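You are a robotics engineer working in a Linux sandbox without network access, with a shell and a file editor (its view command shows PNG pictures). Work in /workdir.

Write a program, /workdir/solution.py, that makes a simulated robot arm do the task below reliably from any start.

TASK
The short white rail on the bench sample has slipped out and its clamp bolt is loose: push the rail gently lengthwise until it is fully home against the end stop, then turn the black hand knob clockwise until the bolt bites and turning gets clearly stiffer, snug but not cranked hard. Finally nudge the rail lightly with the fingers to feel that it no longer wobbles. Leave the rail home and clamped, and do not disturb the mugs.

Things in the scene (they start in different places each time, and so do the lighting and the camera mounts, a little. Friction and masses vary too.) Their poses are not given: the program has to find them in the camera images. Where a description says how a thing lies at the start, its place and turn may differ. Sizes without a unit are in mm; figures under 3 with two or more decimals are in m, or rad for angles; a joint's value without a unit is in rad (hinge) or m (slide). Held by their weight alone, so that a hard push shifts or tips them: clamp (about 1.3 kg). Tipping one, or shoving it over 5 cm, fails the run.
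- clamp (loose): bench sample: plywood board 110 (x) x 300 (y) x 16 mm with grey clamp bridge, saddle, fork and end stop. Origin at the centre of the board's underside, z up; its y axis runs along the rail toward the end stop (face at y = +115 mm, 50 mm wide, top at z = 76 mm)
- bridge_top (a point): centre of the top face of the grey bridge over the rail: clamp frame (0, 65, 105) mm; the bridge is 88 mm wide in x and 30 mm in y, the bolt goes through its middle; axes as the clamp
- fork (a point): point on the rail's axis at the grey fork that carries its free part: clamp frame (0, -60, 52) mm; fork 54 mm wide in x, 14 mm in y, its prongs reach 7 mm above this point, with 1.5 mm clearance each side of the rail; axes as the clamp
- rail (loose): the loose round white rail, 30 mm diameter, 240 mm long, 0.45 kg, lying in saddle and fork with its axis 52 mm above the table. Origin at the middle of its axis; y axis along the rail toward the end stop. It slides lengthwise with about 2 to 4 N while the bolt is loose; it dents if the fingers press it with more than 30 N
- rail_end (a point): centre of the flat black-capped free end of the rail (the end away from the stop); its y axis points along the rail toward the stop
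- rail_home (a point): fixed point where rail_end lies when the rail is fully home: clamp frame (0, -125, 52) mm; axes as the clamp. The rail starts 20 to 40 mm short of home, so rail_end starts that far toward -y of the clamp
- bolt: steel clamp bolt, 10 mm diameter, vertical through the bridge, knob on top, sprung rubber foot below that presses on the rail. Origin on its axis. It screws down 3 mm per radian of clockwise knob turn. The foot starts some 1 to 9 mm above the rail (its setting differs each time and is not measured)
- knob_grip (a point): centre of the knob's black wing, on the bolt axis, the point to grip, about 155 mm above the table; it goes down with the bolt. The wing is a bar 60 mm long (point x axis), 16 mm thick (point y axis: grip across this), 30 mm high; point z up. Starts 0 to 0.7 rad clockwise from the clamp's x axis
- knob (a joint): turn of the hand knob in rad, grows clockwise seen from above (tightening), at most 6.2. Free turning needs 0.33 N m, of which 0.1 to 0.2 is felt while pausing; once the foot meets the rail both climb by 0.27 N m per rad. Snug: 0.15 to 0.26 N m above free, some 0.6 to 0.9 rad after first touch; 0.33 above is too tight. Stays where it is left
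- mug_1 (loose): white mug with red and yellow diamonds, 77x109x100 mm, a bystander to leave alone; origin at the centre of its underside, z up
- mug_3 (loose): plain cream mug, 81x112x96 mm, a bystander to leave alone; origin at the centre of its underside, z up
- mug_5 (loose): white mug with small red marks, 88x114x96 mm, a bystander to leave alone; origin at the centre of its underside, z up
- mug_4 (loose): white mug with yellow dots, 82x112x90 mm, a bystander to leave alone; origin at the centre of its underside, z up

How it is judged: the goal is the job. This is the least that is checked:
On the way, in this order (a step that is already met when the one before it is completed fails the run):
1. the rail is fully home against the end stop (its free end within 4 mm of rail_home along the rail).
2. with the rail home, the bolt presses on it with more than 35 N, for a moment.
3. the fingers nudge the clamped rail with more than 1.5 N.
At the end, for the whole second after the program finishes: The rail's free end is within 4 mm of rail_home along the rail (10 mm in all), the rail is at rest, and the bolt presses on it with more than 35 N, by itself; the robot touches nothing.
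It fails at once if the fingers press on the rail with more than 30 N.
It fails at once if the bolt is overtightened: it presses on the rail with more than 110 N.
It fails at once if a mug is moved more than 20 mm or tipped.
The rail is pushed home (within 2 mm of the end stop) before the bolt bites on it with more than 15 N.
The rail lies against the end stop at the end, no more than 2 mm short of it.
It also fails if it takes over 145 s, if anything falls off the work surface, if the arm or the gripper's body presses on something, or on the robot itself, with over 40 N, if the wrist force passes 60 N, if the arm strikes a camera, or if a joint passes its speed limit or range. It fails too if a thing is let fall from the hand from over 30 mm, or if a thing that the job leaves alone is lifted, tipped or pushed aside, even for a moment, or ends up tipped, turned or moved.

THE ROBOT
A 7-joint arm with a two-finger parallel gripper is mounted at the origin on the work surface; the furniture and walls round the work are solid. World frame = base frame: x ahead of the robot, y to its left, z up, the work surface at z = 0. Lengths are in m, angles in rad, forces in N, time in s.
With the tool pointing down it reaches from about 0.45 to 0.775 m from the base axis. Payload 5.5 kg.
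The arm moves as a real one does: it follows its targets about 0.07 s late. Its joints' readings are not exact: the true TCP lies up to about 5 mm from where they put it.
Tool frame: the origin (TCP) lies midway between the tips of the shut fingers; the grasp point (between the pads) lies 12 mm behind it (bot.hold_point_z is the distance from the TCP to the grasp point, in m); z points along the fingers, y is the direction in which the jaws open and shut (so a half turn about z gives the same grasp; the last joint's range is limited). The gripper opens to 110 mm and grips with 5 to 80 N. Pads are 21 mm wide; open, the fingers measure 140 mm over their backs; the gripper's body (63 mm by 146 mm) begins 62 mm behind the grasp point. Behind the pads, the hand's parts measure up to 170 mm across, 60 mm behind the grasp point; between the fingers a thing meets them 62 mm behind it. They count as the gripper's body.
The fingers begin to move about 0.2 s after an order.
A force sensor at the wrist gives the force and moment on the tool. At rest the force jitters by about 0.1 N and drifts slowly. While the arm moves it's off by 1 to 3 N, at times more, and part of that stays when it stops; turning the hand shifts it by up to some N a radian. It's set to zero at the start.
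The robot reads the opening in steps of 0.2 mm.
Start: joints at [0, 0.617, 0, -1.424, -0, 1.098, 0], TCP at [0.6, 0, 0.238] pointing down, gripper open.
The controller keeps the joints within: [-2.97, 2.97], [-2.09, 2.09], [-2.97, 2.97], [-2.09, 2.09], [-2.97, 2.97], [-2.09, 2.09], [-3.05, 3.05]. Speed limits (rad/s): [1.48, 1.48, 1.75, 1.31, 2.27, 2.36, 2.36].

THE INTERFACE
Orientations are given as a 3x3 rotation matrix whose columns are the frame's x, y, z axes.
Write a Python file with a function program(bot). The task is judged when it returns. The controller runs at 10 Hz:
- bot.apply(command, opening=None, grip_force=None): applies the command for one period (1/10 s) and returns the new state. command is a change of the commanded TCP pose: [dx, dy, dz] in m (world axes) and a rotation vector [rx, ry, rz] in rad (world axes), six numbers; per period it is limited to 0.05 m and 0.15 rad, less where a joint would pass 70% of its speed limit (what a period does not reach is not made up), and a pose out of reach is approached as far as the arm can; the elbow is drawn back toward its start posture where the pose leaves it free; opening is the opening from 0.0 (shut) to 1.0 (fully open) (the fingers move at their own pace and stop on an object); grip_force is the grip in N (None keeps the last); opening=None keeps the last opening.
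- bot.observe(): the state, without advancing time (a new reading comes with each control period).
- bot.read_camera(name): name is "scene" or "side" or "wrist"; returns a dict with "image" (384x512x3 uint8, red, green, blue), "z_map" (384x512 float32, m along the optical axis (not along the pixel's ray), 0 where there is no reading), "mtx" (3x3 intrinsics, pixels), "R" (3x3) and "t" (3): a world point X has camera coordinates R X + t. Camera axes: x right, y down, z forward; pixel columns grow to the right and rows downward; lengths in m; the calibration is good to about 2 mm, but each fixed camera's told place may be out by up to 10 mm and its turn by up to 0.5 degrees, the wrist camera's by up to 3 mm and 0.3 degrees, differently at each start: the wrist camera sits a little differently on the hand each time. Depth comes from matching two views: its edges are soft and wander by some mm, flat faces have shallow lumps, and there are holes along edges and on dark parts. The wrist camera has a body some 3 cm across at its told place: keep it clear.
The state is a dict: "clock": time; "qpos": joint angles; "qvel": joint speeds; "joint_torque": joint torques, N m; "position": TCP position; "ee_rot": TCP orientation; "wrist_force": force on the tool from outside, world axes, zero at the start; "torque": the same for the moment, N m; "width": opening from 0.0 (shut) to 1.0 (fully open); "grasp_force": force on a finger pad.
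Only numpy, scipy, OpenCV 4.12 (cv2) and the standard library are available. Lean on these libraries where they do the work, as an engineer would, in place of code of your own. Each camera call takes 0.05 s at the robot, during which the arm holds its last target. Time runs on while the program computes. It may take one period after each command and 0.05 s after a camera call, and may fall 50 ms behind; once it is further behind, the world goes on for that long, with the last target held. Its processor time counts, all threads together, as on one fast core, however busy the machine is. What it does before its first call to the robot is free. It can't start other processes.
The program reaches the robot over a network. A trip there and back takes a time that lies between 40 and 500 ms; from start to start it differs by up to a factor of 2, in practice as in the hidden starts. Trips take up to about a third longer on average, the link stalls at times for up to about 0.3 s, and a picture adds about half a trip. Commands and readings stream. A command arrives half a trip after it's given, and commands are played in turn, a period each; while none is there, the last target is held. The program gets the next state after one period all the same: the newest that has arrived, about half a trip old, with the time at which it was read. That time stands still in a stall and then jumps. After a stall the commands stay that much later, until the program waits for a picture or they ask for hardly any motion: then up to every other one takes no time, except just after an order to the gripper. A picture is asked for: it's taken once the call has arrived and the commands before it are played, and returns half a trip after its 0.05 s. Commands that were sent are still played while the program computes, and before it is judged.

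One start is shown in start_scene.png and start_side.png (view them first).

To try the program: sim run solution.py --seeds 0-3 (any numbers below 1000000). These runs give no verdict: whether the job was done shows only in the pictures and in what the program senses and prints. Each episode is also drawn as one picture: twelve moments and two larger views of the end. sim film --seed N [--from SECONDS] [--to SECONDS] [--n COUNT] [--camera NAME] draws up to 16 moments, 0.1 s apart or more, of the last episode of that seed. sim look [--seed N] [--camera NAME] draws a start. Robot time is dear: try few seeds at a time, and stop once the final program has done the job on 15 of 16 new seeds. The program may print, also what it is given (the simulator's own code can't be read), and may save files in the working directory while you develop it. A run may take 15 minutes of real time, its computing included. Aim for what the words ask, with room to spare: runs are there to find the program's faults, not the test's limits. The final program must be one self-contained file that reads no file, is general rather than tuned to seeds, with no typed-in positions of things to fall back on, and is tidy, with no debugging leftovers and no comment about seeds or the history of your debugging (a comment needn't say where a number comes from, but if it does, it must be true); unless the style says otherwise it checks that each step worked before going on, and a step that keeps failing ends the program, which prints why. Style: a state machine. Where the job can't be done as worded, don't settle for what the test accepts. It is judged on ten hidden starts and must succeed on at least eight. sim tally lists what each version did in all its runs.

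View /workdir/start_scene.png

View /workdir/start_side.png

```bash
cd /workdir; ls -la; sim --help; sim run --help; sim film --help; sim look --help; nproc; python -c "import matplotlib; print(matplotlib.__version__)"
```

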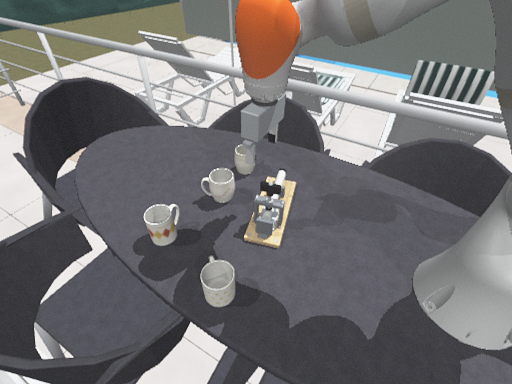

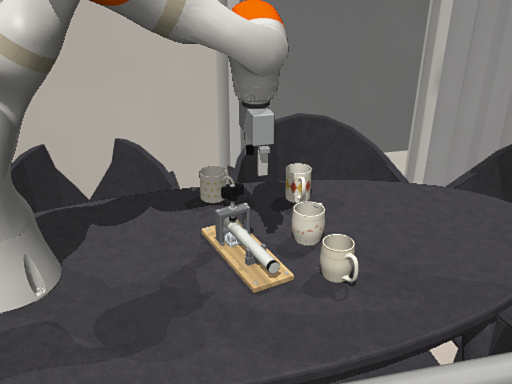

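```text
total 592
drwxr-xr-x  3 agent agent   4096 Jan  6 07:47 .
drwxr-xr-x 23 root  root    4096 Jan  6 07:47 ..
drwxr-xr-x  2 agent agent   4096 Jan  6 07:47 pics
-rw-r--r--  1 agent agent 329020 Jan  1  1970 start_scene.png
-rw-r--r--  1 agent agent 259691 Jan  1  1970 start_side.png
usage: sim [-h] {run,look,film,tally} ...

positional arguments:
  {run,look,film,tally}

options:
  -h, --help            show this help message and exit
usage: sim run [-h] [--seeds SEEDS] [--film] program

positional arguments:
  program

options:
  -h, --help     show this help message and exit
  --seeds SEEDS
  --film
usage: sim film [-h] [--seed SEED] [--from START] [--to STOP] [--n N]
                [--camera CAMERA]

options:
  -h, --help       show this help message and exit
  --seed SEED
  --from START
  --to STOP
  --n N
  --camera CAMERA
usage: sim look [-h] [--seed SEED] [--camera CAMERA]

options:
  -h, --help       show this help message and exit
  --seed SEED
  --camera CAMERA
4
Traceback (most recent call last):
  File "<string>", line 1, in <module>
    import matplotlib; print(matplotlib.__version__)
    ^^^^^^^^^^^^^^^^^
ModuleNotFoundError: No module named 'matplotlib'
```

```bash
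cd /workdir; mkdir -p data; cat > grab.py <<'E'
import numpy as np, time, pickle, os, glob
def program(bot):
    s=bot.observe(); print(s, bot.hold_point_z)
    out={'s':s}
    for n in ('scene','side','wrist'):
        out[n]=bot.read_camera(n); print(n,bot.observe()['clock'])
    for i in range(10):
        s=bot.apply([0,0,0.012,0,0,0]); print(s['clock'],s['position'],s['wrist_force'])
    for i in range(8): s=bot.apply([0]*6); print(s['clock'],s['position'],s['wrist_force'])
    out['wrist2']=bot.read_camera('wrist'); out['s2']=bot.observe()
    print(out['wrist2']['R'],out['wrist2']['t'],out['wrist2']['mtx'])
    pickle.dump(out,open('data/g_%d.pkl'%int(abs(out['scene']['t'][0])*1e6),'wb'))
E
time sim run grab.py --seeds 0-3; ls data pics
```

```text
seed 0: ran (5.64 s)
  peaks (forces smoothed over 0.04 s; joint_speed as a share of its limit): {'wrist_N': 2.78, 'joint_speed': 0.16}
  printed:
    {'clock': 0.0, 'qpos': array([-1.58131225e-06,  6.17299307e-01,  3.08504028e-06, -1.42439903e+00,
           -8.81750178e-08,  1.09829398e+00,  2.99491222e-06]), 'qvel': array([-0.00074382, -0.00037113, -0.00069609,  0.0001344 ,  0.00033723,
            0.00150968,  0.00014545]), 'joint_torque': array([-2.96246314e-02, -6.03055274e+01, -3.99021345e-01,  2.48081594e+01,
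           -6.37628295e-01, -1.29810969e-02,  2.77838270e-02]), 'position': array([6.00028166e-01, 7.57120286e-07, 2.37511008e-01]), 'ee_rot': array([[-9.99998719e-01,  2.02053679e-06,  1.60033765e-03],
           [ 2.02327389e-06,  1.00000000e+00,  1.70870846e-06],
           [-1.60033765e-03,  1.71194419e-06, -9.99998719e-01]]), 'wrist_force': array([0., 0., 0.]), 'torque': array([-0.00171657, -0.00111034, -0.002582  ]), 'grasp_force': 0.0, 'width': 1.0004886877828054} 0.0125
    scene 0.4083
    side 1.0583
    wrist 1.6333
    1.8167 [ 6.00027508e-01 -1.96462419e-06  2.37510160e-01] [ 0.08622024 -0.09012653 -0.09316126]
    1.9 [6.00028143e-01 2.79159688e-07 2.37512841e-01] [ 0.12420078  0.26853018 -0.02675913]
    2.0083 [6.00025533e-01 5.53919672e-07 2.37509992e-01] [0.10845687 0.05170687 0.13230837]
    2.1083 [5.99972994e-01 1.47211998e-06 2.37654656e-01] [ 0.09112976  0.08911104 -2.965053  ]
    2.175 [5.99805011e-01 7.11435189e-06 2.41882026e-01] [-1.17133975  0.12749502 -1.7573338 ]
    2.25 [5.99970279e-01 2.70673660e-06 2.50529767e-01] [0.47029061 0.07624543 0.66116401]
    2.35 [6.00055824e-01 1.37885257e-06 2.62617477e-01] [ 0.09757181  0.13969276 -0.44198476]
    2.4917 [ 6.00067946e-01 -9.86844491e-07  2.79639196e-01] [-1.05554204  0.06240041 -0.69961252]
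    2.55 [6.00066447e-01 1.43359496e-06 2.86639654e-01] [-0.26965845  0.04670896 -0.18883085]
    2.7083 [6.00064225e-01 4.80635484e-07 3.05639460e-01] [-0.32473288  0.82273483 -0.98985352]
    2.775 [6.00072074e-01 1.43080484e-07 3.13640814e-01] [ 0.99288283  0.56767515 -1.75997199]
    2.85 [6.00068479e-01 6.65606684e-07 3.22642922e-01] [ 0.30207373 -0.89211309  0.55867997]
    2.95 [ 6.00068960e-01 -1.18599064e-06  3.34642642e-01] [0.61851309 0.21474501 0.42776409]
    3.0833 [6.00073811e-01 1.99571727e-06 3.50642879e-01] [0.7914002  1.35365845 0.64470195]
    3.2083 [ 6.00173830e-01 -2.40155302e-06  3.57574967e-01] [-0.17871274 -0.14046066  0.21867666]
    3.3083 [6.00046212e-01 1.96098323e-06 3.57548406e-01] [ 0.06311233 -0.05592425 -0.31496509]
    3.4083 [6.00028221e-01 2.41156018e-07 3.57516271e-01] [-0.25499584 -0.16479859 -0.19162086]
    3.45 [6.00026435e-01 6.62996908e-07 3.57512051e-01] [ 0.0159225   0.05309454 -0.23711518]
    [[-9.47641802e-04 -9.99999142e-01 -9.04438720e-04]
     [-9.64550230e-01  6.75368710e-04  2.63898462e-01]
     [-2.63897625e-01  1.12245779e-03 -9.64550042e-01]] [0.02202742 0.51418426 0.65419348] [[305.41677783   0.         261.08147278]
     [  0.         305.41677783 197.16601418]
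     [  0.           0.           1.        ]]
seed 1: ran (6.31 s)
  peaks (forces smoothed over 0.04 s; joint_speed as a share of its limit): {'wrist_N': 2.78, 'joint_speed': 0.16}
  printed:
    {'clock': 0.0, 'qpos': array([ 3.50818865e-07,  6.17301078e-01,  3.90511761e-07, -1.42440095e+00,
            4.57628279e-07,  1.09829909e+00, -8.24086040e-07]), 'qvel': array([-6.28286374e-04, -7.77241072e-05,  8.11204252e-04,  8.17860063e-04,
            4.36404862e-04,  9.09996377e-04,  3.71794584e-04]), 'joint_torque': array([-2.55598924e-02, -6.02752818e+01, -3.84481222e-01,  2.48441633e+01,
           -6.10685971e-01, -1.36469891e-03,  2.73102635e-02]), 'position': array([6.00025606e-01, 5.44783622e-07, 2.37509257e-01]), 'ee_rot': array([[-9.99998734e-01, -1.28572118e-06,  1.59153313e-03],
           [-1.28471283e-06,  1.00000000e+00,  6.34595332e-07],
           [-1.59153314e-03,  6.32549866e-07, -9.99998734e-01]]), 'wrist_force': array([0., 0., 0.]), 'torque': array([ 0.00254794, -0.00582958,  0.00172474]), 'grasp_force': 0.0, 'width': 1.0004886877828054} 0.0125
    scene 0.5583
    side 1.25
    wrist 1.9667
    2.0667 [6.00025347e-01 2.51160491e-07 2.37509550e-01] [-0.27793822  0.12306554  0.00855963]
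    2.3083 [ 6.00026135e-01 -1.50945294e-06  2.37510175e-01] [0.07716998 0.14581481 0.08807179]
    2.375 [6.00023579e-01 1.16593728e-06 2.37508107e-01] [ 0.0604253   0.05484014 -0.02026115]
    2.475 [6.00026358e-01 2.22937680e-07 2.37511922e-01] [ 0.20450397 -0.23149184  0.03172263]
    2.6 [6.00015208e-01 5.94121439e-07 2.37514433e-01] [ 0.1525043  -0.11735785 -0.43540724]
    2.675 [5.99796982e-01 8.12947125e-06 2.41058089e-01] [ 0.43626313 -0.12736552 -1.22184698]
    2.7167 [5.99866254e-01 5.29517841e-06 2.45557512e-01] [ 0.34629093 -0.96337945  0.0960011 ]
    2.8167 [ 6.00051971e-01 -6.36118573e-07  2.57489102e-01] [-0.560038   -0.46796476  3.01388623]
    3.0083 [ 6.00061415e-01 -2.35866442e-06  2.79627671e-01] [-1.11197448  0.23794878 -0.21665078]
    3.1083 [ 6.00053285e-01 -1.84894965e-06  2.87586586e-01] [ 0.29358311 -0.64515866 -2.5671336 ]
    3.2083 [6.00018200e-01 3.23765165e-06 2.98598092e-01] [ 1.24723765 -0.26857099 -2.29665576]
    3.2667 [6.00049261e-01 2.17748075e-06 3.05614406e-01] [ 0.29147965  0.49716132 -0.99705376]
    3.3667 [ 6.00077789e-01 -2.10169824e-06  3.17536117e-01] [-0.86580601 -0.34107903  0.7822174 ]
    3.5083 [6.00053431e-01 2.39080218e-08 3.33637885e-01] [-1.35057833  0.08244393  0.23199996]
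    3.5917 [6.00063612e-01 6.88595682e-07 3.43637642e-01] [-0.24692872  0.07119217 -1.63440556]
    3.6917 [ 6.00138939e-01 -5.18508261e-06  3.55035221e-01] [-0.7622511  -0.33330287  3.31259713]
    3.8 [ 6.00125497e-01 -3.10894893e-06  3.57610055e-01] [ 0.30606104  0.18694518 -0.06306469]
    3.9 [6.00036191e-01 9.77003062e-07 3.57535179e-01] [-0.19621593  0.31665795 -0.20987739]
    [[-9.47680645e-04 -9.99999142e-01 -9.04504759e-04]
     [-9.64550249e-01  6.75388831e-04  2.63898392e-01]
     [-2.63897554e-01  1.12253169e-03 -9.64550061e-01]] [0.02202678 0.51418432 0.65419305] [[305.41677783   0.         261.08147278]
     [  0.         305.41677783 197.16601418]
     [  0.           0.           1.        ]]
seed 2: ran (6.22 s)
  peaks (forces smoothed over 0.04 s; joint_speed as a share of its limit): {'wrist_N': 2.78, 'joint_speed': 0.16}
  printed:
    {'clock': 0.0, 'qpos': array([ 2.95146389e-06,  6.17301144e-01,  1.63318032e-06, -1.42439921e+00,
           -1.64448402e-06,  1.09830064e+00,  4.63563727e-07]), 'qvel': array([ 0.00053871,  0.00023749,  0.00043166, -0.00044157,  0.00033888,
            0.00050688,  0.00012758]), 'joint_torque': array([-3.01702721e-02, -6.03030438e+01, -4.29685540e-01,  2.48078295e+01,
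           -6.29342212e-01, -1.09283766e-02, -4.93148275e-03]), 'position': array([6.00025969e-01, 2.27071393e-06, 2.37509838e-01]), 'ee_rot': array([[-9.99998733e-01, -4.56575663e-06,  1.59165997e-03],
           [-4.56657758e-06,  1.00000000e+00, -5.12145898e-07],
           [-1.59165996e-03, -5.19413688e-07, -9.99998733e-01]]), 'wrist_force': array([0., 0., 0.]), 'torque': array([ 0.00064169,  0.00334774, -0.00182331]), 'grasp_force': 0.0, 'width': 1.0004886877828054} 0.0125
    scene 0.4917
    side 1.2917
    wrist 2.0417
    2.1333 [ 6.00027659e-01 -1.07682149e-07  2.37511532e-01] [-0.00882491  0.01479084  0.09393671]
    2.2167 [ 6.00026396e-01 -1.20698116e-06  2.37510450e-01] [-0.02945519 -0.04218496  0.12296038]
    2.2417 [ 6.00026001e-01 -2.77706598e-06  2.37509563e-01] [-0.1590453   0.10032785 -0.12684022]
    2.3417 [ 6.00027369e-01 -1.84971015e-06  2.37510638e-01] [-0.11963976  0.01306787  0.10040355]
    2.5583 [ 6.00026556e-01 -1.60802015e-07  2.37510861e-01] [ 0.11193836 -0.17395146  0.07820419]
    2.65 [5.99907125e-01 3.02776113e-06 2.38117200e-01] [ 0.02046146  0.21413108 -4.55187829]
    2.75 [5.99910766e-01 2.98167038e-06 2.47526808e-01] [-0.05493074  0.84856342 -1.66701563]
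    2.85 [6.00043698e-01 1.85881081e-06 2.59602111e-01] [-0.82927324  0.59876801 -0.23165192]
    2.9583 [6.00061485e-01 2.14067480e-07 2.72636975e-01] [-0.34849829 -0.57768151  0.26281778]
    3.0583 [6.00063304e-01 1.05361658e-06 2.84640784e-01] [-0.75342229 -0.71013438  0.35528434]
    3.0833 [6.00070197e-01 1.00936422e-06 2.87641850e-01] [ 0.22439461  0.27911347 -0.18490969]
    3.1833 [6.00068814e-01 2.94361129e-07 2.99641286e-01] [ 0.39073297 -0.6232751   0.16974966]
    3.3333 [6.00065510e-01 1.59470238e-06 3.17640647e-01] [ 0.77338364 -0.9303054   0.25824385]
    3.4167 [ 6.00070449e-01 -1.93898650e-06  3.27640394e-01] [-0.08872929 -0.00847503  0.32548327]
    3.5167 [6.00070562e-01 1.43122942e-06 3.39644174e-01] [1.13736917 1.23547606 0.69657451]
    3.6333 [ 6.00084021e-01 -4.01312454e-07  3.53494716e-01] [-0.34362369 -0.71489021  3.1185356 ]
    3.7333 [ 6.00172752e-01 -5.47830202e-06  3.57574016e-01] [-0.12558919 -0.36316097  0.5657144 ]
    3.7667 [ 6.00112255e-01 -2.62413014e-06  3.57606018e-01] [-0.39926986  0.02785836  0.0434839 ]
    [[-9.47618472e-04 -9.99999142e-01 -9.04314602e-04]
     [-9.64550208e-01  6.75378870e-04  2.63898541e-01]
     [-2.63897704e-01  1.12233197e-03 -9.64550021e-01]] [0.02202997 0.51418599 0.6541911 ] [[305.41677783   0.         261.08147278]
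     [  0.         305.41677783 197.16601418]
     [  0.           0.           1.        ]]
seed 3: ran (5.81 s)
  peaks (forces smoothed over 0.04 s; joint_speed as a share of its limit): {'wrist_N': 2.78, 'joint_speed': 0.16}
  printed:
    {'clock': 0.0, 'qpos': array([ 1.07752735e-06,  6.17300796e-01, -2.96620738e-07, -1.42439943e+00,
            3.05807176e-06,  1.09829807e+00,  1.07281964e-06]), 'qvel': array([ 1.26323226e-04,  3.93416078e-04, -1.97706108e-04, -2.57620815e-04,
           -4.38817816e-05, -1.70391613e-04,  2.45534688e-05]), 'joint_torque': array([ 5.36812484e-04, -6.02901279e+01, -4.13894689e-01,  2.47802077e+01,
           -6.30128541e-01,  6.62688109e-03,  3.36226325e-02]), 'position': array([6.00026637e-01, 1.25235495e-06, 2.37509970e-01]), 'ee_rot': array([[-9.99998729e-01,  1.62459114e-06,  1.59435619e-03],
           [ 1.62866304e-06,  1.00000000e+00,  2.55264903e-06],
           [-1.59435618e-03,  2.55524246e-06, -9.99998729e-01]]), 'wrist_force': array([0., 0., 0.]), 'torque': array([-0.00169577, -0.00235742, -0.00360491]), 'grasp_force': 0.0, 'width': 1.0004886877828054} 0.0125
    scene 0.4667
    side 1.0417
    wrist 1.775
    1.875 [6.00026485e-01 1.12656879e-06 2.37510788e-01] [-0.08298043  0.04679464 -0.03694399]
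    1.975 [6.00025352e-01 4.76546957e-07 2.37510424e-01] [-0.02571641 -0.07018545  0.08053869]
    2.0833 [ 6.00026262e-01 -7.84355440e-07  2.37510467e-01] [-0.0341997   0.21498577 -0.18120409]
    2.1667 [6.00025903e-01 1.66106456e-06 2.37510162e-01] [-0.02506149  0.09773094 -0.02019443]
    2.2667 [5.99797201e-01 6.93251247e-06 2.41057398e-01] [ 0.98471329  0.18462727 -2.45566164]
    2.375 [6.00010269e-01 1.11878064e-06 2.53555312e-01] [-0.04834827  0.27577912  0.29674469]
    2.4667 [ 6.00062516e-01 -3.24200452e-06  2.64622223e-01] [-0.45406295 -0.08800677  0.11405471]
    2.5667 [6.00068544e-01 1.27404970e-07 2.76637940e-01] [-0.94891807 -0.19764834 -0.58264845]
    2.6417 [6.00063929e-01 2.37044590e-07 2.85640495e-01] [ 1.74052405  0.9830392  -1.78975222]
    2.7833 [ 6.00070766e-01 -3.82860967e-07  3.02642470e-01] [ 0.00898423 -1.01143791 -0.37670377]
    2.875 [ 6.00072838e-01 -7.17176827e-08  3.13641531e-01] [ 0.07050068 -1.03455278 -1.11075357]
    2.975 [6.00072391e-01 1.26484020e-07 3.25641263e-01] [ 0.06483483 -0.72075279 -0.87266304]
    3.075 [6.00072126e-01 4.26391336e-07 3.37641640e-01] [-2.22226135 -1.18954243  0.1801003 ]
    3.15 [ 6.00070684e-01 -2.13596844e-07  3.46643978e-01] [-0.87126259  0.48765752 -0.43756278]
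    3.2333 [ 6.00170056e-01 -7.53364704e-06  3.55642879e-01] [-0.00736787 -0.90754853  3.52894   ]
    3.375 [ 6.00069278e-01 -2.02008344e-08  3.57577265e-01] [-0.05149857 -0.29327143 -0.20770286]
    3.4667 [ 6.00031459e-01 -2.14983322e-07  3.57523200e-01] [-0.31315831 -0.02192678 -0.54455445]
    3.5667 [6.00026146e-01 8.54421821e-07 3.57510285e-01] [-0.0723402  -0.25783914 -0.18869101]
    [[-9.47447906e-04 -9.99999142e-01 -9.04493073e-04]
     [-9.64550211e-01  6.75167263e-04  2.63898531e-01]
     [-2.63897694e-01  1.12245910e-03 -9.64550023e-01]] [0.02202836 0.51418439 0.65419364] [[305.41677783   0.         261.08147278]
     [  0.         305.41677783 197.16601418]
     [  0.           0.           1.        ]]
seed 0 drawn, picture: /workdir/pics/film_4_0.png
seed 1 drawn, picture: /workdir/pics/film_4_1.png
seed 2 drawn, picture: /workdir/pics/film_4_2.png
seed 3 drawn, picture: /workdir/pics/film_4_3.png
4 run
data:
g_529584.pkl
g_530242.pkl
g_540441.pkl
g_568671.pkl

pics:
film_4_0.png
film_4_1.png
film_4_2.png
film_4_3.png

real	0m21.141s
user	0m0.031s
sys	0m0.023s
```

```bash
cd /workdir; cat > show.py <<'E'
import pickle,glob,numpy as np,cv2
rows=[]
for f in sorted(glob.glob('data/g_*.pkl')):
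    d=pickle.load(open(f,'rb'))
    rows.append(np.hstack([d[n]['image'] for n in ('scene','side','wrist','wrist2')]))
    for n in ('scene','side','wrist'): print(n,-d[n]['R'].T@d[n]['t'], d[n]['mtx'][0,0])
cv2.imwrite('v.png',np.vstack(rows)[...,::-1])
rows=[]
for f in sorted(glob.glob('data/g_*.pkl')):
    d=pickle.load(open(f,'rb')); r=[]
    for n in ('scene','side','wrist','wrist2'):
        c=d[n]; z=c['z_map']; v,u=np.indices(z.shape); K=c['mtx']
        P=(np.stack([(u-K[0,2])/K[0,0]*z,(v-K[1,2])/K[1,1]*z,z],-1)-c['t'])@c['R']
        im=cv2.applyColorMap(np.clip((P[...,2]+.02)/.2*255,0,255).astype('u1'),cv2.COLORMAP_TURBO); im[z==0]=0; r.append(im)
    rows.append(np.hstack(r))
cv2.imwrite('v2.png',np.vstack(rows))
E
python show.py
```

View /workdir/v.png

View /workdir/v2.png

```text
scene [0.31749139 0.54792291 0.67979266] 279.00144591099036
side [ 0.31287539 -1.11377629  0.73682857] 533.5432689063447
wrist [0.66861752 0.02094584 0.3753301 ] 305.4167778288942
scene [0.31154465 0.55084586 0.68441895] 279.00144591099036
side [ 0.33675497 -1.11178894  0.75630639] 533.5432689063447
wrist [0.66861865 0.02094837 0.37532717] 305.4167778288942
scene [0.32239916 0.56342536 0.68897252] 279.00144591099036
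side [ 0.31240007 -1.11245959  0.75370146] 533.5432689063447
wrist [0.66861775 0.02094686 0.37533013] 305.4167778288942
scene [0.33539295 0.56747614 0.67863096] 279.00144591099036
side [ 0.33056929 -1.10920048  0.76051184] 533.5432689063447
wrist [0.66861747 0.02094516 0.3753297 ] 305.4167778288942
```

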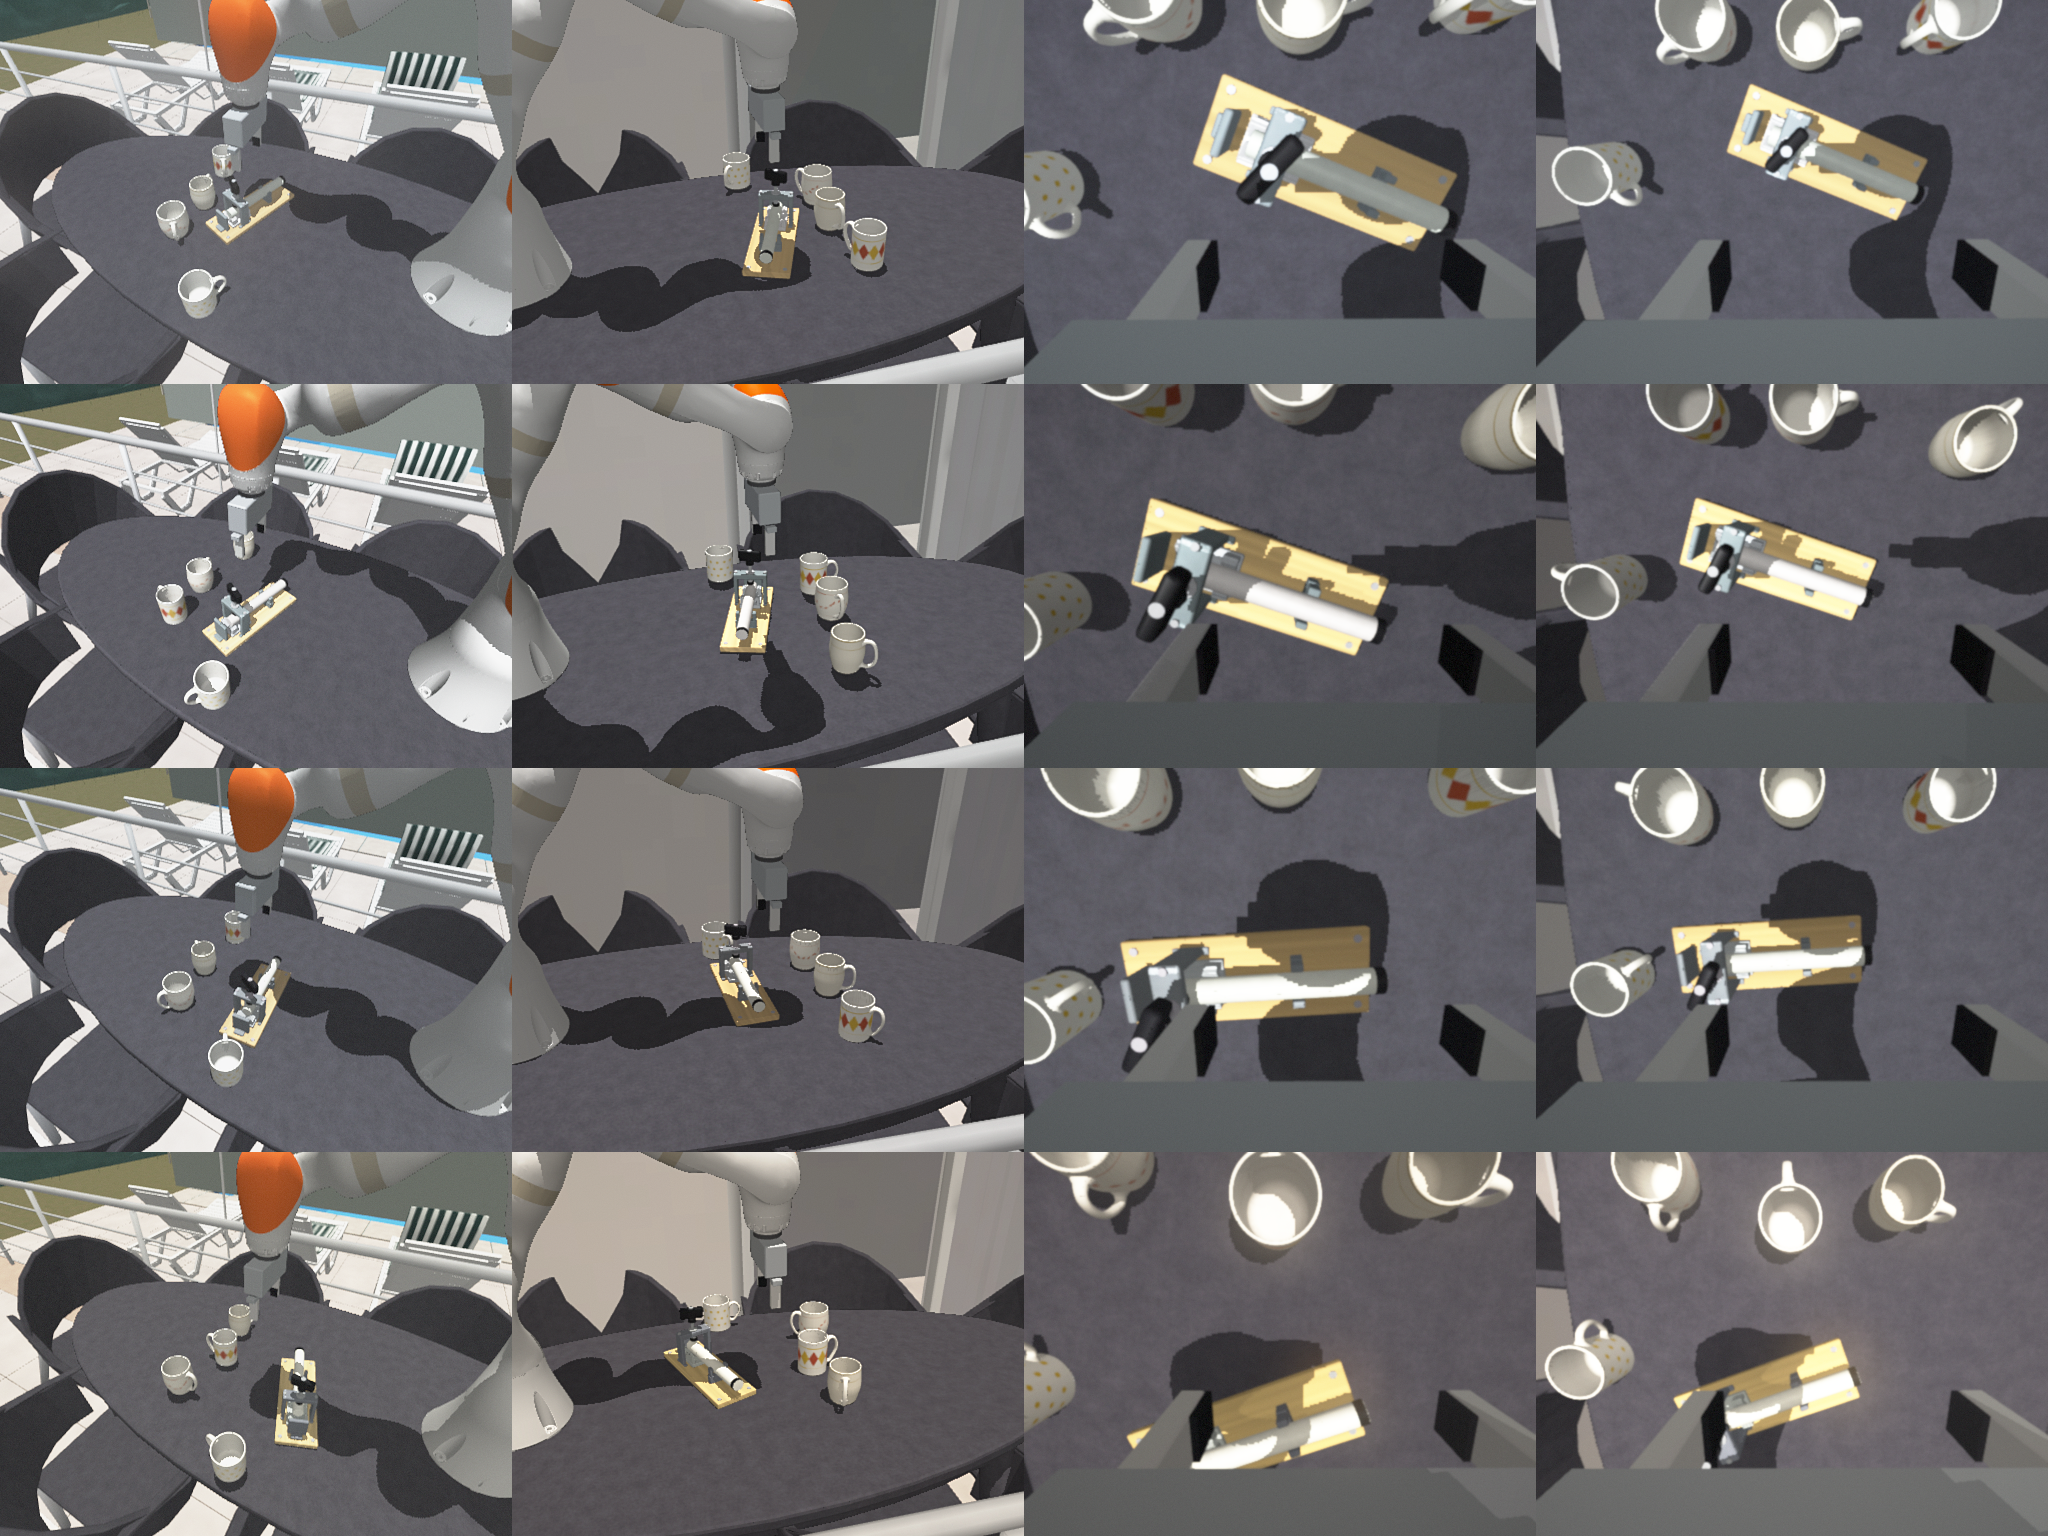

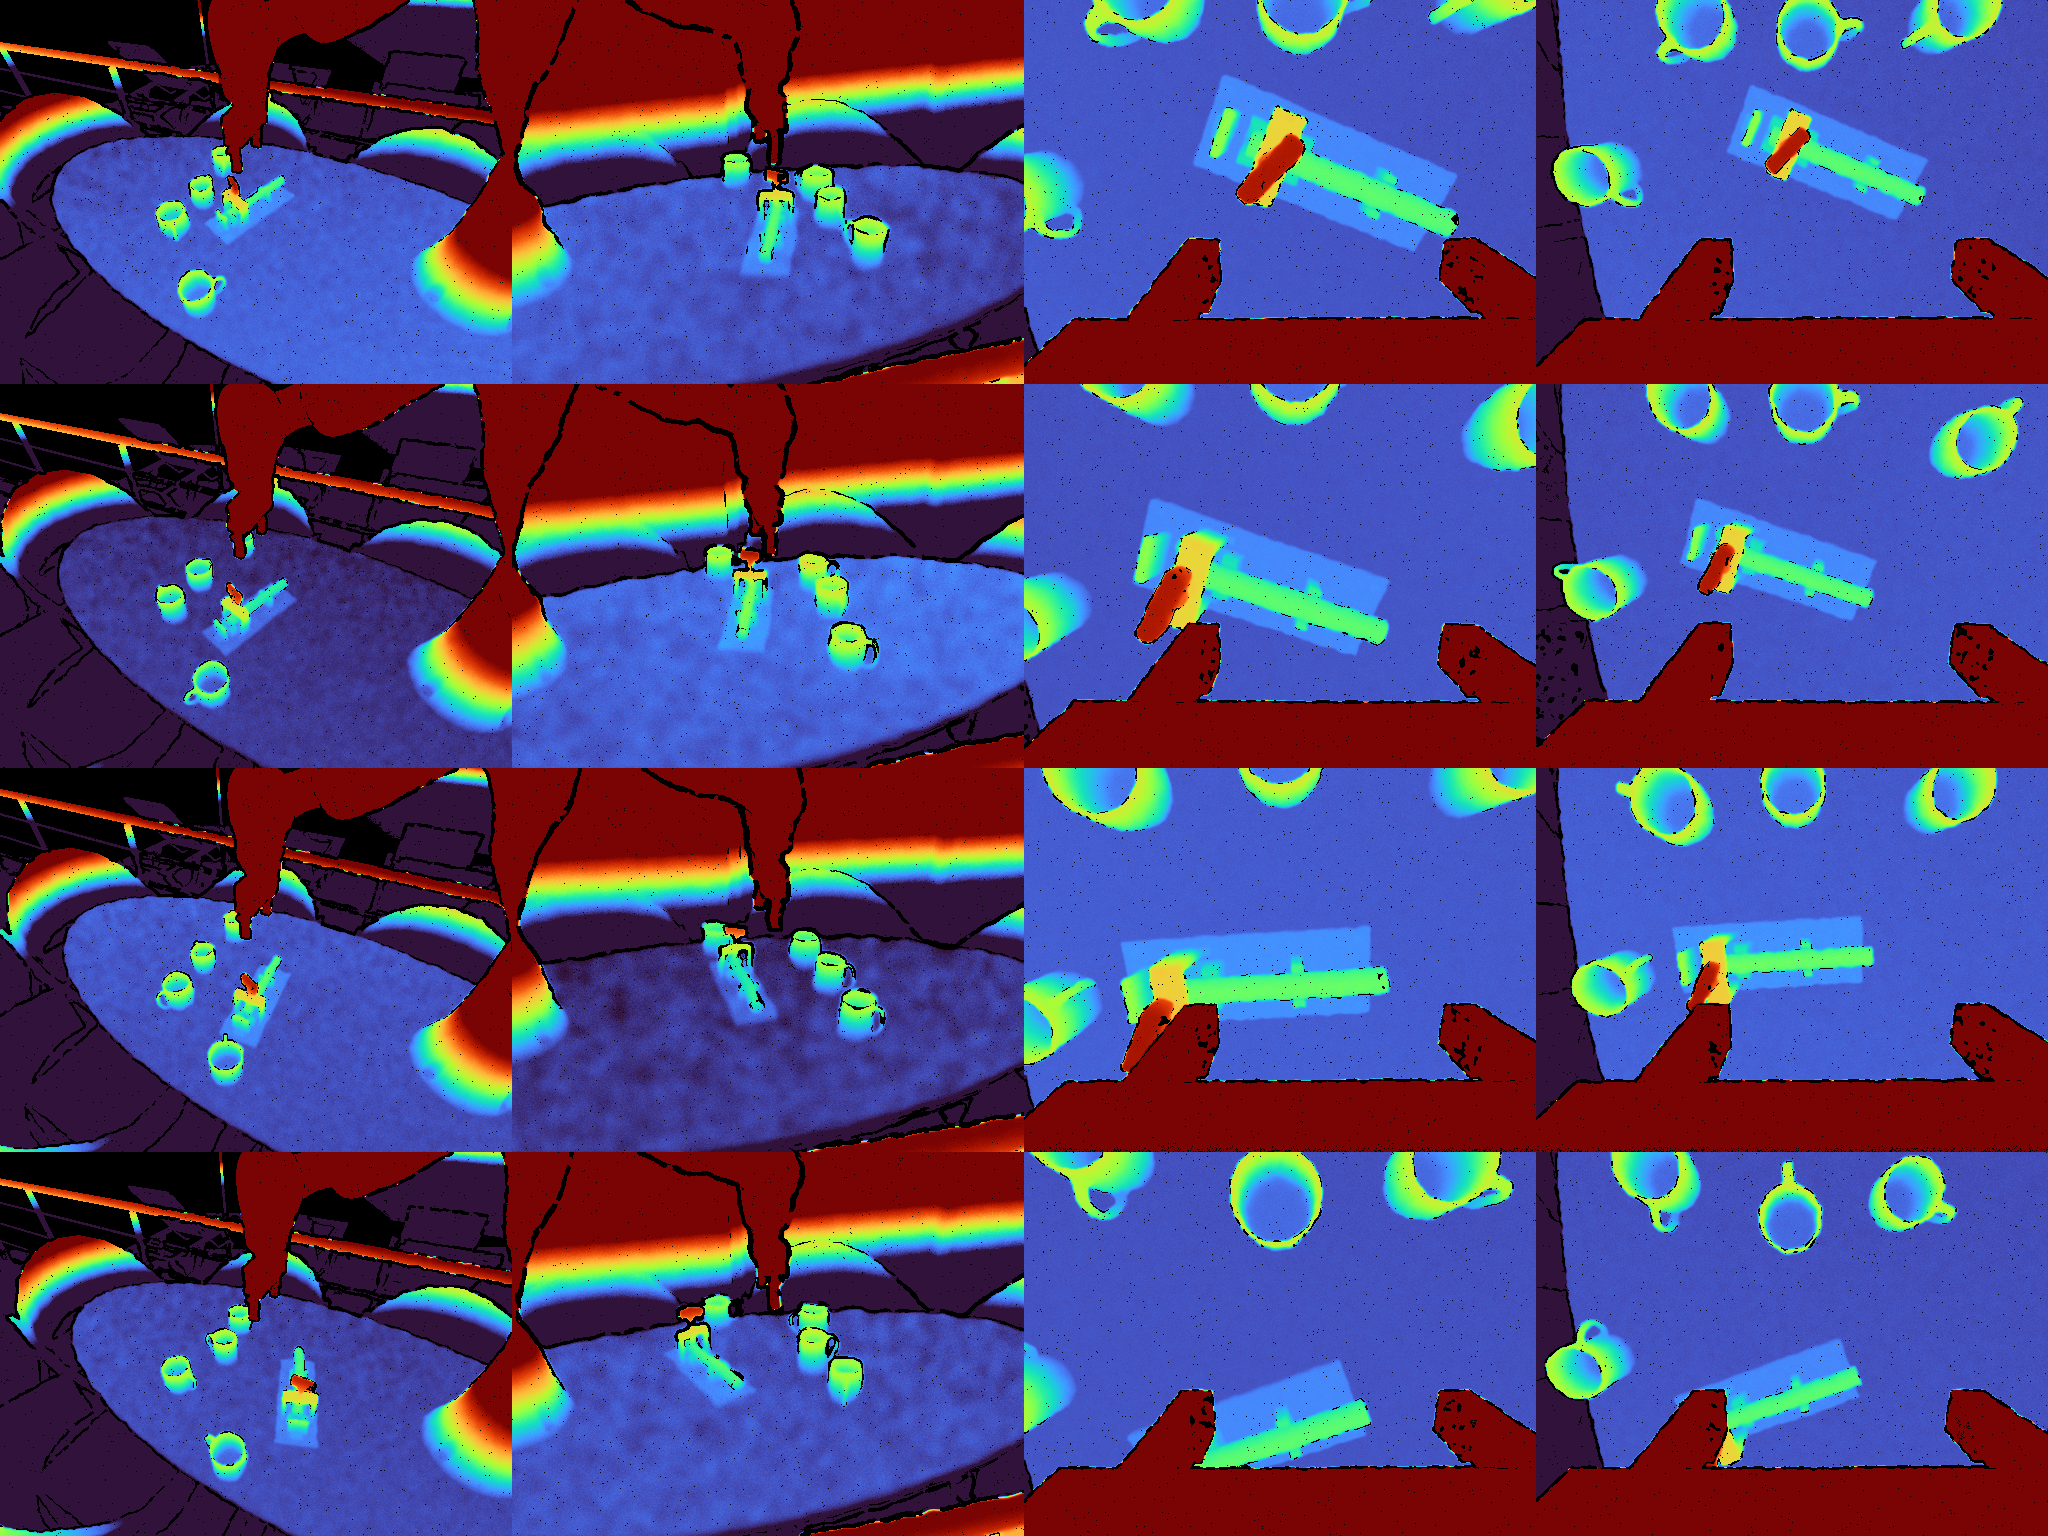

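```bash
cd /workdir; cat > lib.py <<'E'
import numpy as np, cv2
from scipy.spatial.transform import Rotation
from scipy.optimize import least_squares
def rot_z(a): return Rotation.from_rotvec([0,0,a]).as_matrix()
def tool_down(yaw): return rot_z(yaw)@np.diag([-1.,1,-1])
def cloud(c):
    z=c['z_map']; K=c['mtx']; v,u=np.indices(z.shape)
    P=(np.stack([(u-K[0,2])/K[0,0]*z,(v-K[1,2])/K[1,1]*z,z],-1)-c['t'])@c['R']
    P[z<=0]=np.nan
    return P
def table_plane(p):
    r=np.hypot(p[:,0],p[:,1])
    q=p[(abs(p[:,2])<.03)&(r>.3)&(r<.85)&(p[:,0]>.2)][::7]
    A=np.c_[q[:,:2],np.ones(len(q))]; w=np.array([0,0,np.median(q[:,2])])
    for tol in (.01,.005,.003):
        k=abs(A@w-q[:,2])<tol; w=np.linalg.lstsq(A[k],q[k,2],rcond=None)[0]
    return w
def model_height(x,y):
    h=np.zeros_like(x)
    for hx,y0,y1,top in ((.055,-.15,.15,.016),(.015,-.15,.085,.064),(.027,-.067,-.053,.059),(.025,.115,.127,.076),(.044,.05,.08,.105),(.02,.055,.075,.165)):
        k=(abs(x)<=hx)&(y>=y0)&(y<=y1); h[k]=np.maximum(h[k],top)
    return h
def coarse(views):
    cell=.005; lo=np.array([.2,-.55]); shape=(160,220)
    H=np.full(shape,-1,np.float32)
    for c in views:
        p=cloud(c).reshape(-1,3); p=p[np.isfinite(p[:,0])]
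        w=table_plane(p); p[:,2]-=p[:,:2]@w[:2]+w[2]
        ij=np.floor((p[:,:2]-lo)/cell).astype(int)
        k=(ij>=0).all(1)&(ij<shape).all(1)&(p[:,2]<.19)&(p[:,2]>-.02)
        np.maximum.at(H,tuple(ij[k].T),p[k,2].astype(np.float32))
    seen=H>-1
    levels=(.009,.04,.085,.125)
    L=np.dstack([np.where(seen,np.where(H>l,1,-1),0) for l in levels]).astype(np.float32)
    n=36; gx,gy=np.mgrid[-n:n+1,-n:n+1]*cell
    best=(-1e9,)
    for yaw in np.radians(np.arange(-180,180,6)):
        x=np.cos(yaw)*gx+np.sin(yaw)*gy; y=-np.sin(yaw)*gx+np.cos(yaw)*gy
        h=model_height(x,y); inside=(abs(x)<.075)&(abs(y)<.17)
        T=np.dstack([np.where(h>l,1/(h>l).sum(),-1.*inside/(inside&(h<=l)).sum()) for l in levels]).astype(np.float32)
        S=cv2.matchTemplate(L,T,cv2.TM_CCORR)/8
        i=np.unravel_index(S.argmax(),S.shape)
        if S[i]>best[0]: best=(S[i],lo+(np.array(i)+n+.5)*cell,yaw)
    return best,H
E
cat > t.py <<'E'
from lib import *
import pickle,glob,time
ims=[]
for f in sorted(glob.glob('data/g_*.pkl')):
    d=pickle.load(open(f,'rb')); t=time.process_time(); b,H=coarse([d['scene'],d['side']]); print(b,time.process_time()-t, coarse([d['wrist2']])[0], coarse([d['scene']])[0],coarse([d['side']])[0])
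E
python t.py
cat > grab.py <<'E'
import sys; sys.path.insert(0,'/workdir')
E
cat lib.py > grab.py; cat >> grab.py <<'E'
import pickle
def program(bot):
    s=bot.observe(); log=[]; out={}
    st={'p':s['position'].copy(),'R':s['ee_rot'].copy()}
    def step(p,R,o=None):
        s=bot.apply(np.r_[p-st['p'],Rotation.from_matrix(R@st['R'].T).as_rotvec()],o); st['p']=p;st['R']=R; log.append(s); return s
    st['yaw']=0
    def move(p,yaw,o=None,w=1.0):
        p0=st['p'];y0=st['yaw']; n=int(max(np.linalg.norm(p-p0)/.15,abs(yaw-y0)/w)*15)+3
        for i in range(1,n+1):
            a=i/n;a=a*a*(3-2*a); step(p0+a*(p-p0),tool_down(y0+a*(yaw-y0)),o)
        st['yaw']=yaw
        for i in range(9): s=step(st['p'],st['R'])
        print(np.round(s['position']-p,4),s['qpos'].round(2),s['wrist_force'].round(2),s['torque'].round(3))
    (sc,xy,yaw),H=coarse([bot.read_camera('scene'),bot.read_camera('side')]); print(sc,xy,yaw)
    out['c']=(xy,yaw); out['v']=[]
    W=lambda x,y,z: np.r_[xy,0]+rot_z(yaw)@[x,y,z]
    def snap(): out['v'].append((bot.read_camera('wrist'),bot.observe()))
    move(W(0,0,.24),yaw); snap()
    move(W(0,.065,.22),yaw); snap()
    move(W(0,.065,.22),yaw+np.pi/2); snap()
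    move(W(0,.065,.22),yaw+2.4); snap()
    move(W(0,.065,.22),yaw-np.pi/2); snap()
    move(W(0,.065,.22),yaw-2.4); snap()
    move(W(0,-.13,.22),yaw+np.pi/2,0); snap()
    move(W(0,-.15,.1),yaw+np.pi/2,0); snap()
    out['side']=bot.read_camera('side');out['log']=log
    pickle.dump(out,open('data/h_%d.pkl'%int(xy[0]*1000),'wb'))
E
sim run grab.py --seeds 0-1
```

```text
(np.float32(0.82998353), array([ 0.5975, -0.0225]), np.float64(-0.4188790204786391)) 0.38883038400000003 (np.float32(0.8899137), array([ 0.6025, -0.0275]), np.float64(-0.4188790204786391)) (np.float32(0.62480533), array([ 0.5975, -0.0225]), np.float64(-0.4188790204786391)) (np.float32(0.69401085), array([ 0.6025, -0.0275]), np.float64(-0.4188790204786391))
(np.float32(0.82332253), array([0.5675, 0.0675]), np.float64(-0.3141592653589793)) 0.3579147480000002 (np.float32(0.8686036), array([0.5675, 0.0525]), np.float64(-0.3141592653589793)) (np.float32(0.7103646), array([0.5675, 0.0675]), np.float64(-0.3141592653589793)) (np.float32(0.7015448), array([0.5725, 0.0625]), np.float64(-0.3141592653589793))
(np.float32(0.77454007), array([0.5575, 0.0725]), np.float64(0.10471975511965978)) 0.3407553600000002 (np.float32(0.8064157), array([0.5525, 0.0675]), np.float64(0.0)) (np.float32(0.65984875), array([0.5575, 0.0725]), np.float64(0.10471975511965978)) (np.float32(0.6168262), array([0.5625, 0.0775]), np.float64(0.10471975511965978))
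(np.float32(0.8227262), array([0.4575, 0.0725]), np.float64(0.3141592653589793)) 0.3526207069999998 (np.float32(0.5250275), array([0.4525, 0.0675]), np.float64(0.3141592653589793)) (np.float32(0.69292724), array([0.4575, 0.0775]), np.float64(0.3141592653589793)) (np.float32(0.6382798), array([0.4575, 0.0625]), np.float64(0.3141592653589793))
seed 0: ran (37.87 s, 0.37 s of it while the program computed)
  peaks (forces smoothed over 0.04 s; joint_speed as a share of its limit): {'wrist_N': 1.06, 'joint_speed': 0.41}
  printed:
    0.82998353 [ 0.5975 -0.0225] -0.4188790204786391
    [-0. -0.  0.] [ 0.01  0.61 -0.07 -1.43  0.05  1.1   0.35] [ 0.36 -0.06  0.  ] [ 0.006 -0.01   0.001]
    [-0. -0. -0.] [ 0.08  0.69 -0.03 -1.35  0.02  1.1   0.46] [ 0.3  -0.1   0.34] [ 0.003 -0.011 -0.008]
    [-0.  0. -0.] [-0.05  0.7   0.18 -1.35 -0.13  1.11 -1.01] [-0.99 -0.3  -0.21] [-0.016  0.025 -0.008]
    [-0.  0. -0.] [-0.06  0.7   0.19 -1.35 -0.14  1.11 -1.83] [-0.87 -0.65 -0.03] [-0.025  0.019 -0.015]
    [-0. -0. -0.] [ 0.22  0.71 -0.26 -1.35  0.19  1.11  1.93] [ 0.39 -1.1  -0.14] [-0.032 -0.022 -0.005]
    [-0. -0. -0.] [ 0.2   0.7  -0.23 -1.35  0.16  1.11  2.77] [-0.09 -1.57  0.04] [-0.053 -0.002 -0.001]
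    [-0.  0. -0.] [-0.45  0.58  0.28 -1.57 -0.18  1.02 -1.27] [-0.53 -0.07  0.3 ] [-0.005  0.021  0.002]
    [-0. -0. -0.] [-0.36  0.74  0.1  -1.64 -0.09  0.77 -1.37] [-0.59 -0.2   0.22] [-0.003  0.019 -0.008]
seed 1: ran (40.69 s, 0.32 s of it while the program computed)
  peaks (forces smoothed over 0.04 s; joint_speed as a share of its limit): {'wrist_N': 2.59, 'joint_speed': 0.42}
  printed:
    0.8227262 [0.4575 0.0725] 0.3141592653589793
    [-0.  0.  0.] [ 0.1   0.34  0.07 -1.86 -0.03  0.95 -0.13] [ 0.19  0.25 -0.37] [ 0.004 -0.011 -0.001]
    [ 0. -0.  0.] [ 0.24  0.35  0.07 -1.89 -0.03  0.89  0.01] [ 0.27 -0.11 -0.18] [ 0.001 -0.002  0.007]
    [-0.  0.  0.] [ 0.1   0.36  0.24 -1.89 -0.11  0.9  -1.49] [ 0.16  0.79 -0.05] [0.001 0.001 0.   ]
    [ 0. -0.  0.] [ 0.09  0.36  0.26 -1.89 -0.12  0.9  -2.32] [-0.38  0.85 -0.17] [0.002 0.001 0.008]
    [ 0. -0.  0.] [ 0.59  0.37 -0.35 -1.89  0.16  0.9   1.41] [-0.52  0.12  0.03] [ 0.002 -0.007  0.009]
    [ 0. -0.  0.] [ 0.57  0.37 -0.33 -1.89  0.15  0.9   2.25] [-0.69  0.43  0.09] [ 0.008 -0.003  0.017]
    [-0. -0. -0.] [-0.29  0.45  0.23 -1.77 -0.12  0.94 -1.89] [ 0.1   0.69 -0.05] [ 0.006 -0.012  0.005]
    [-0.  0. -0.] [-0.2   0.66  0.08 -1.8  -0.08  0.69 -1.96] [-0.06  0.91  0.46] [-0.005 -0.001  0.   ]
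seed 0 drawn, picture: /workdir/pics/film_6_0.png
seed 1 drawn, picture: /workdir/pics/film_6_1.png
2 run
```

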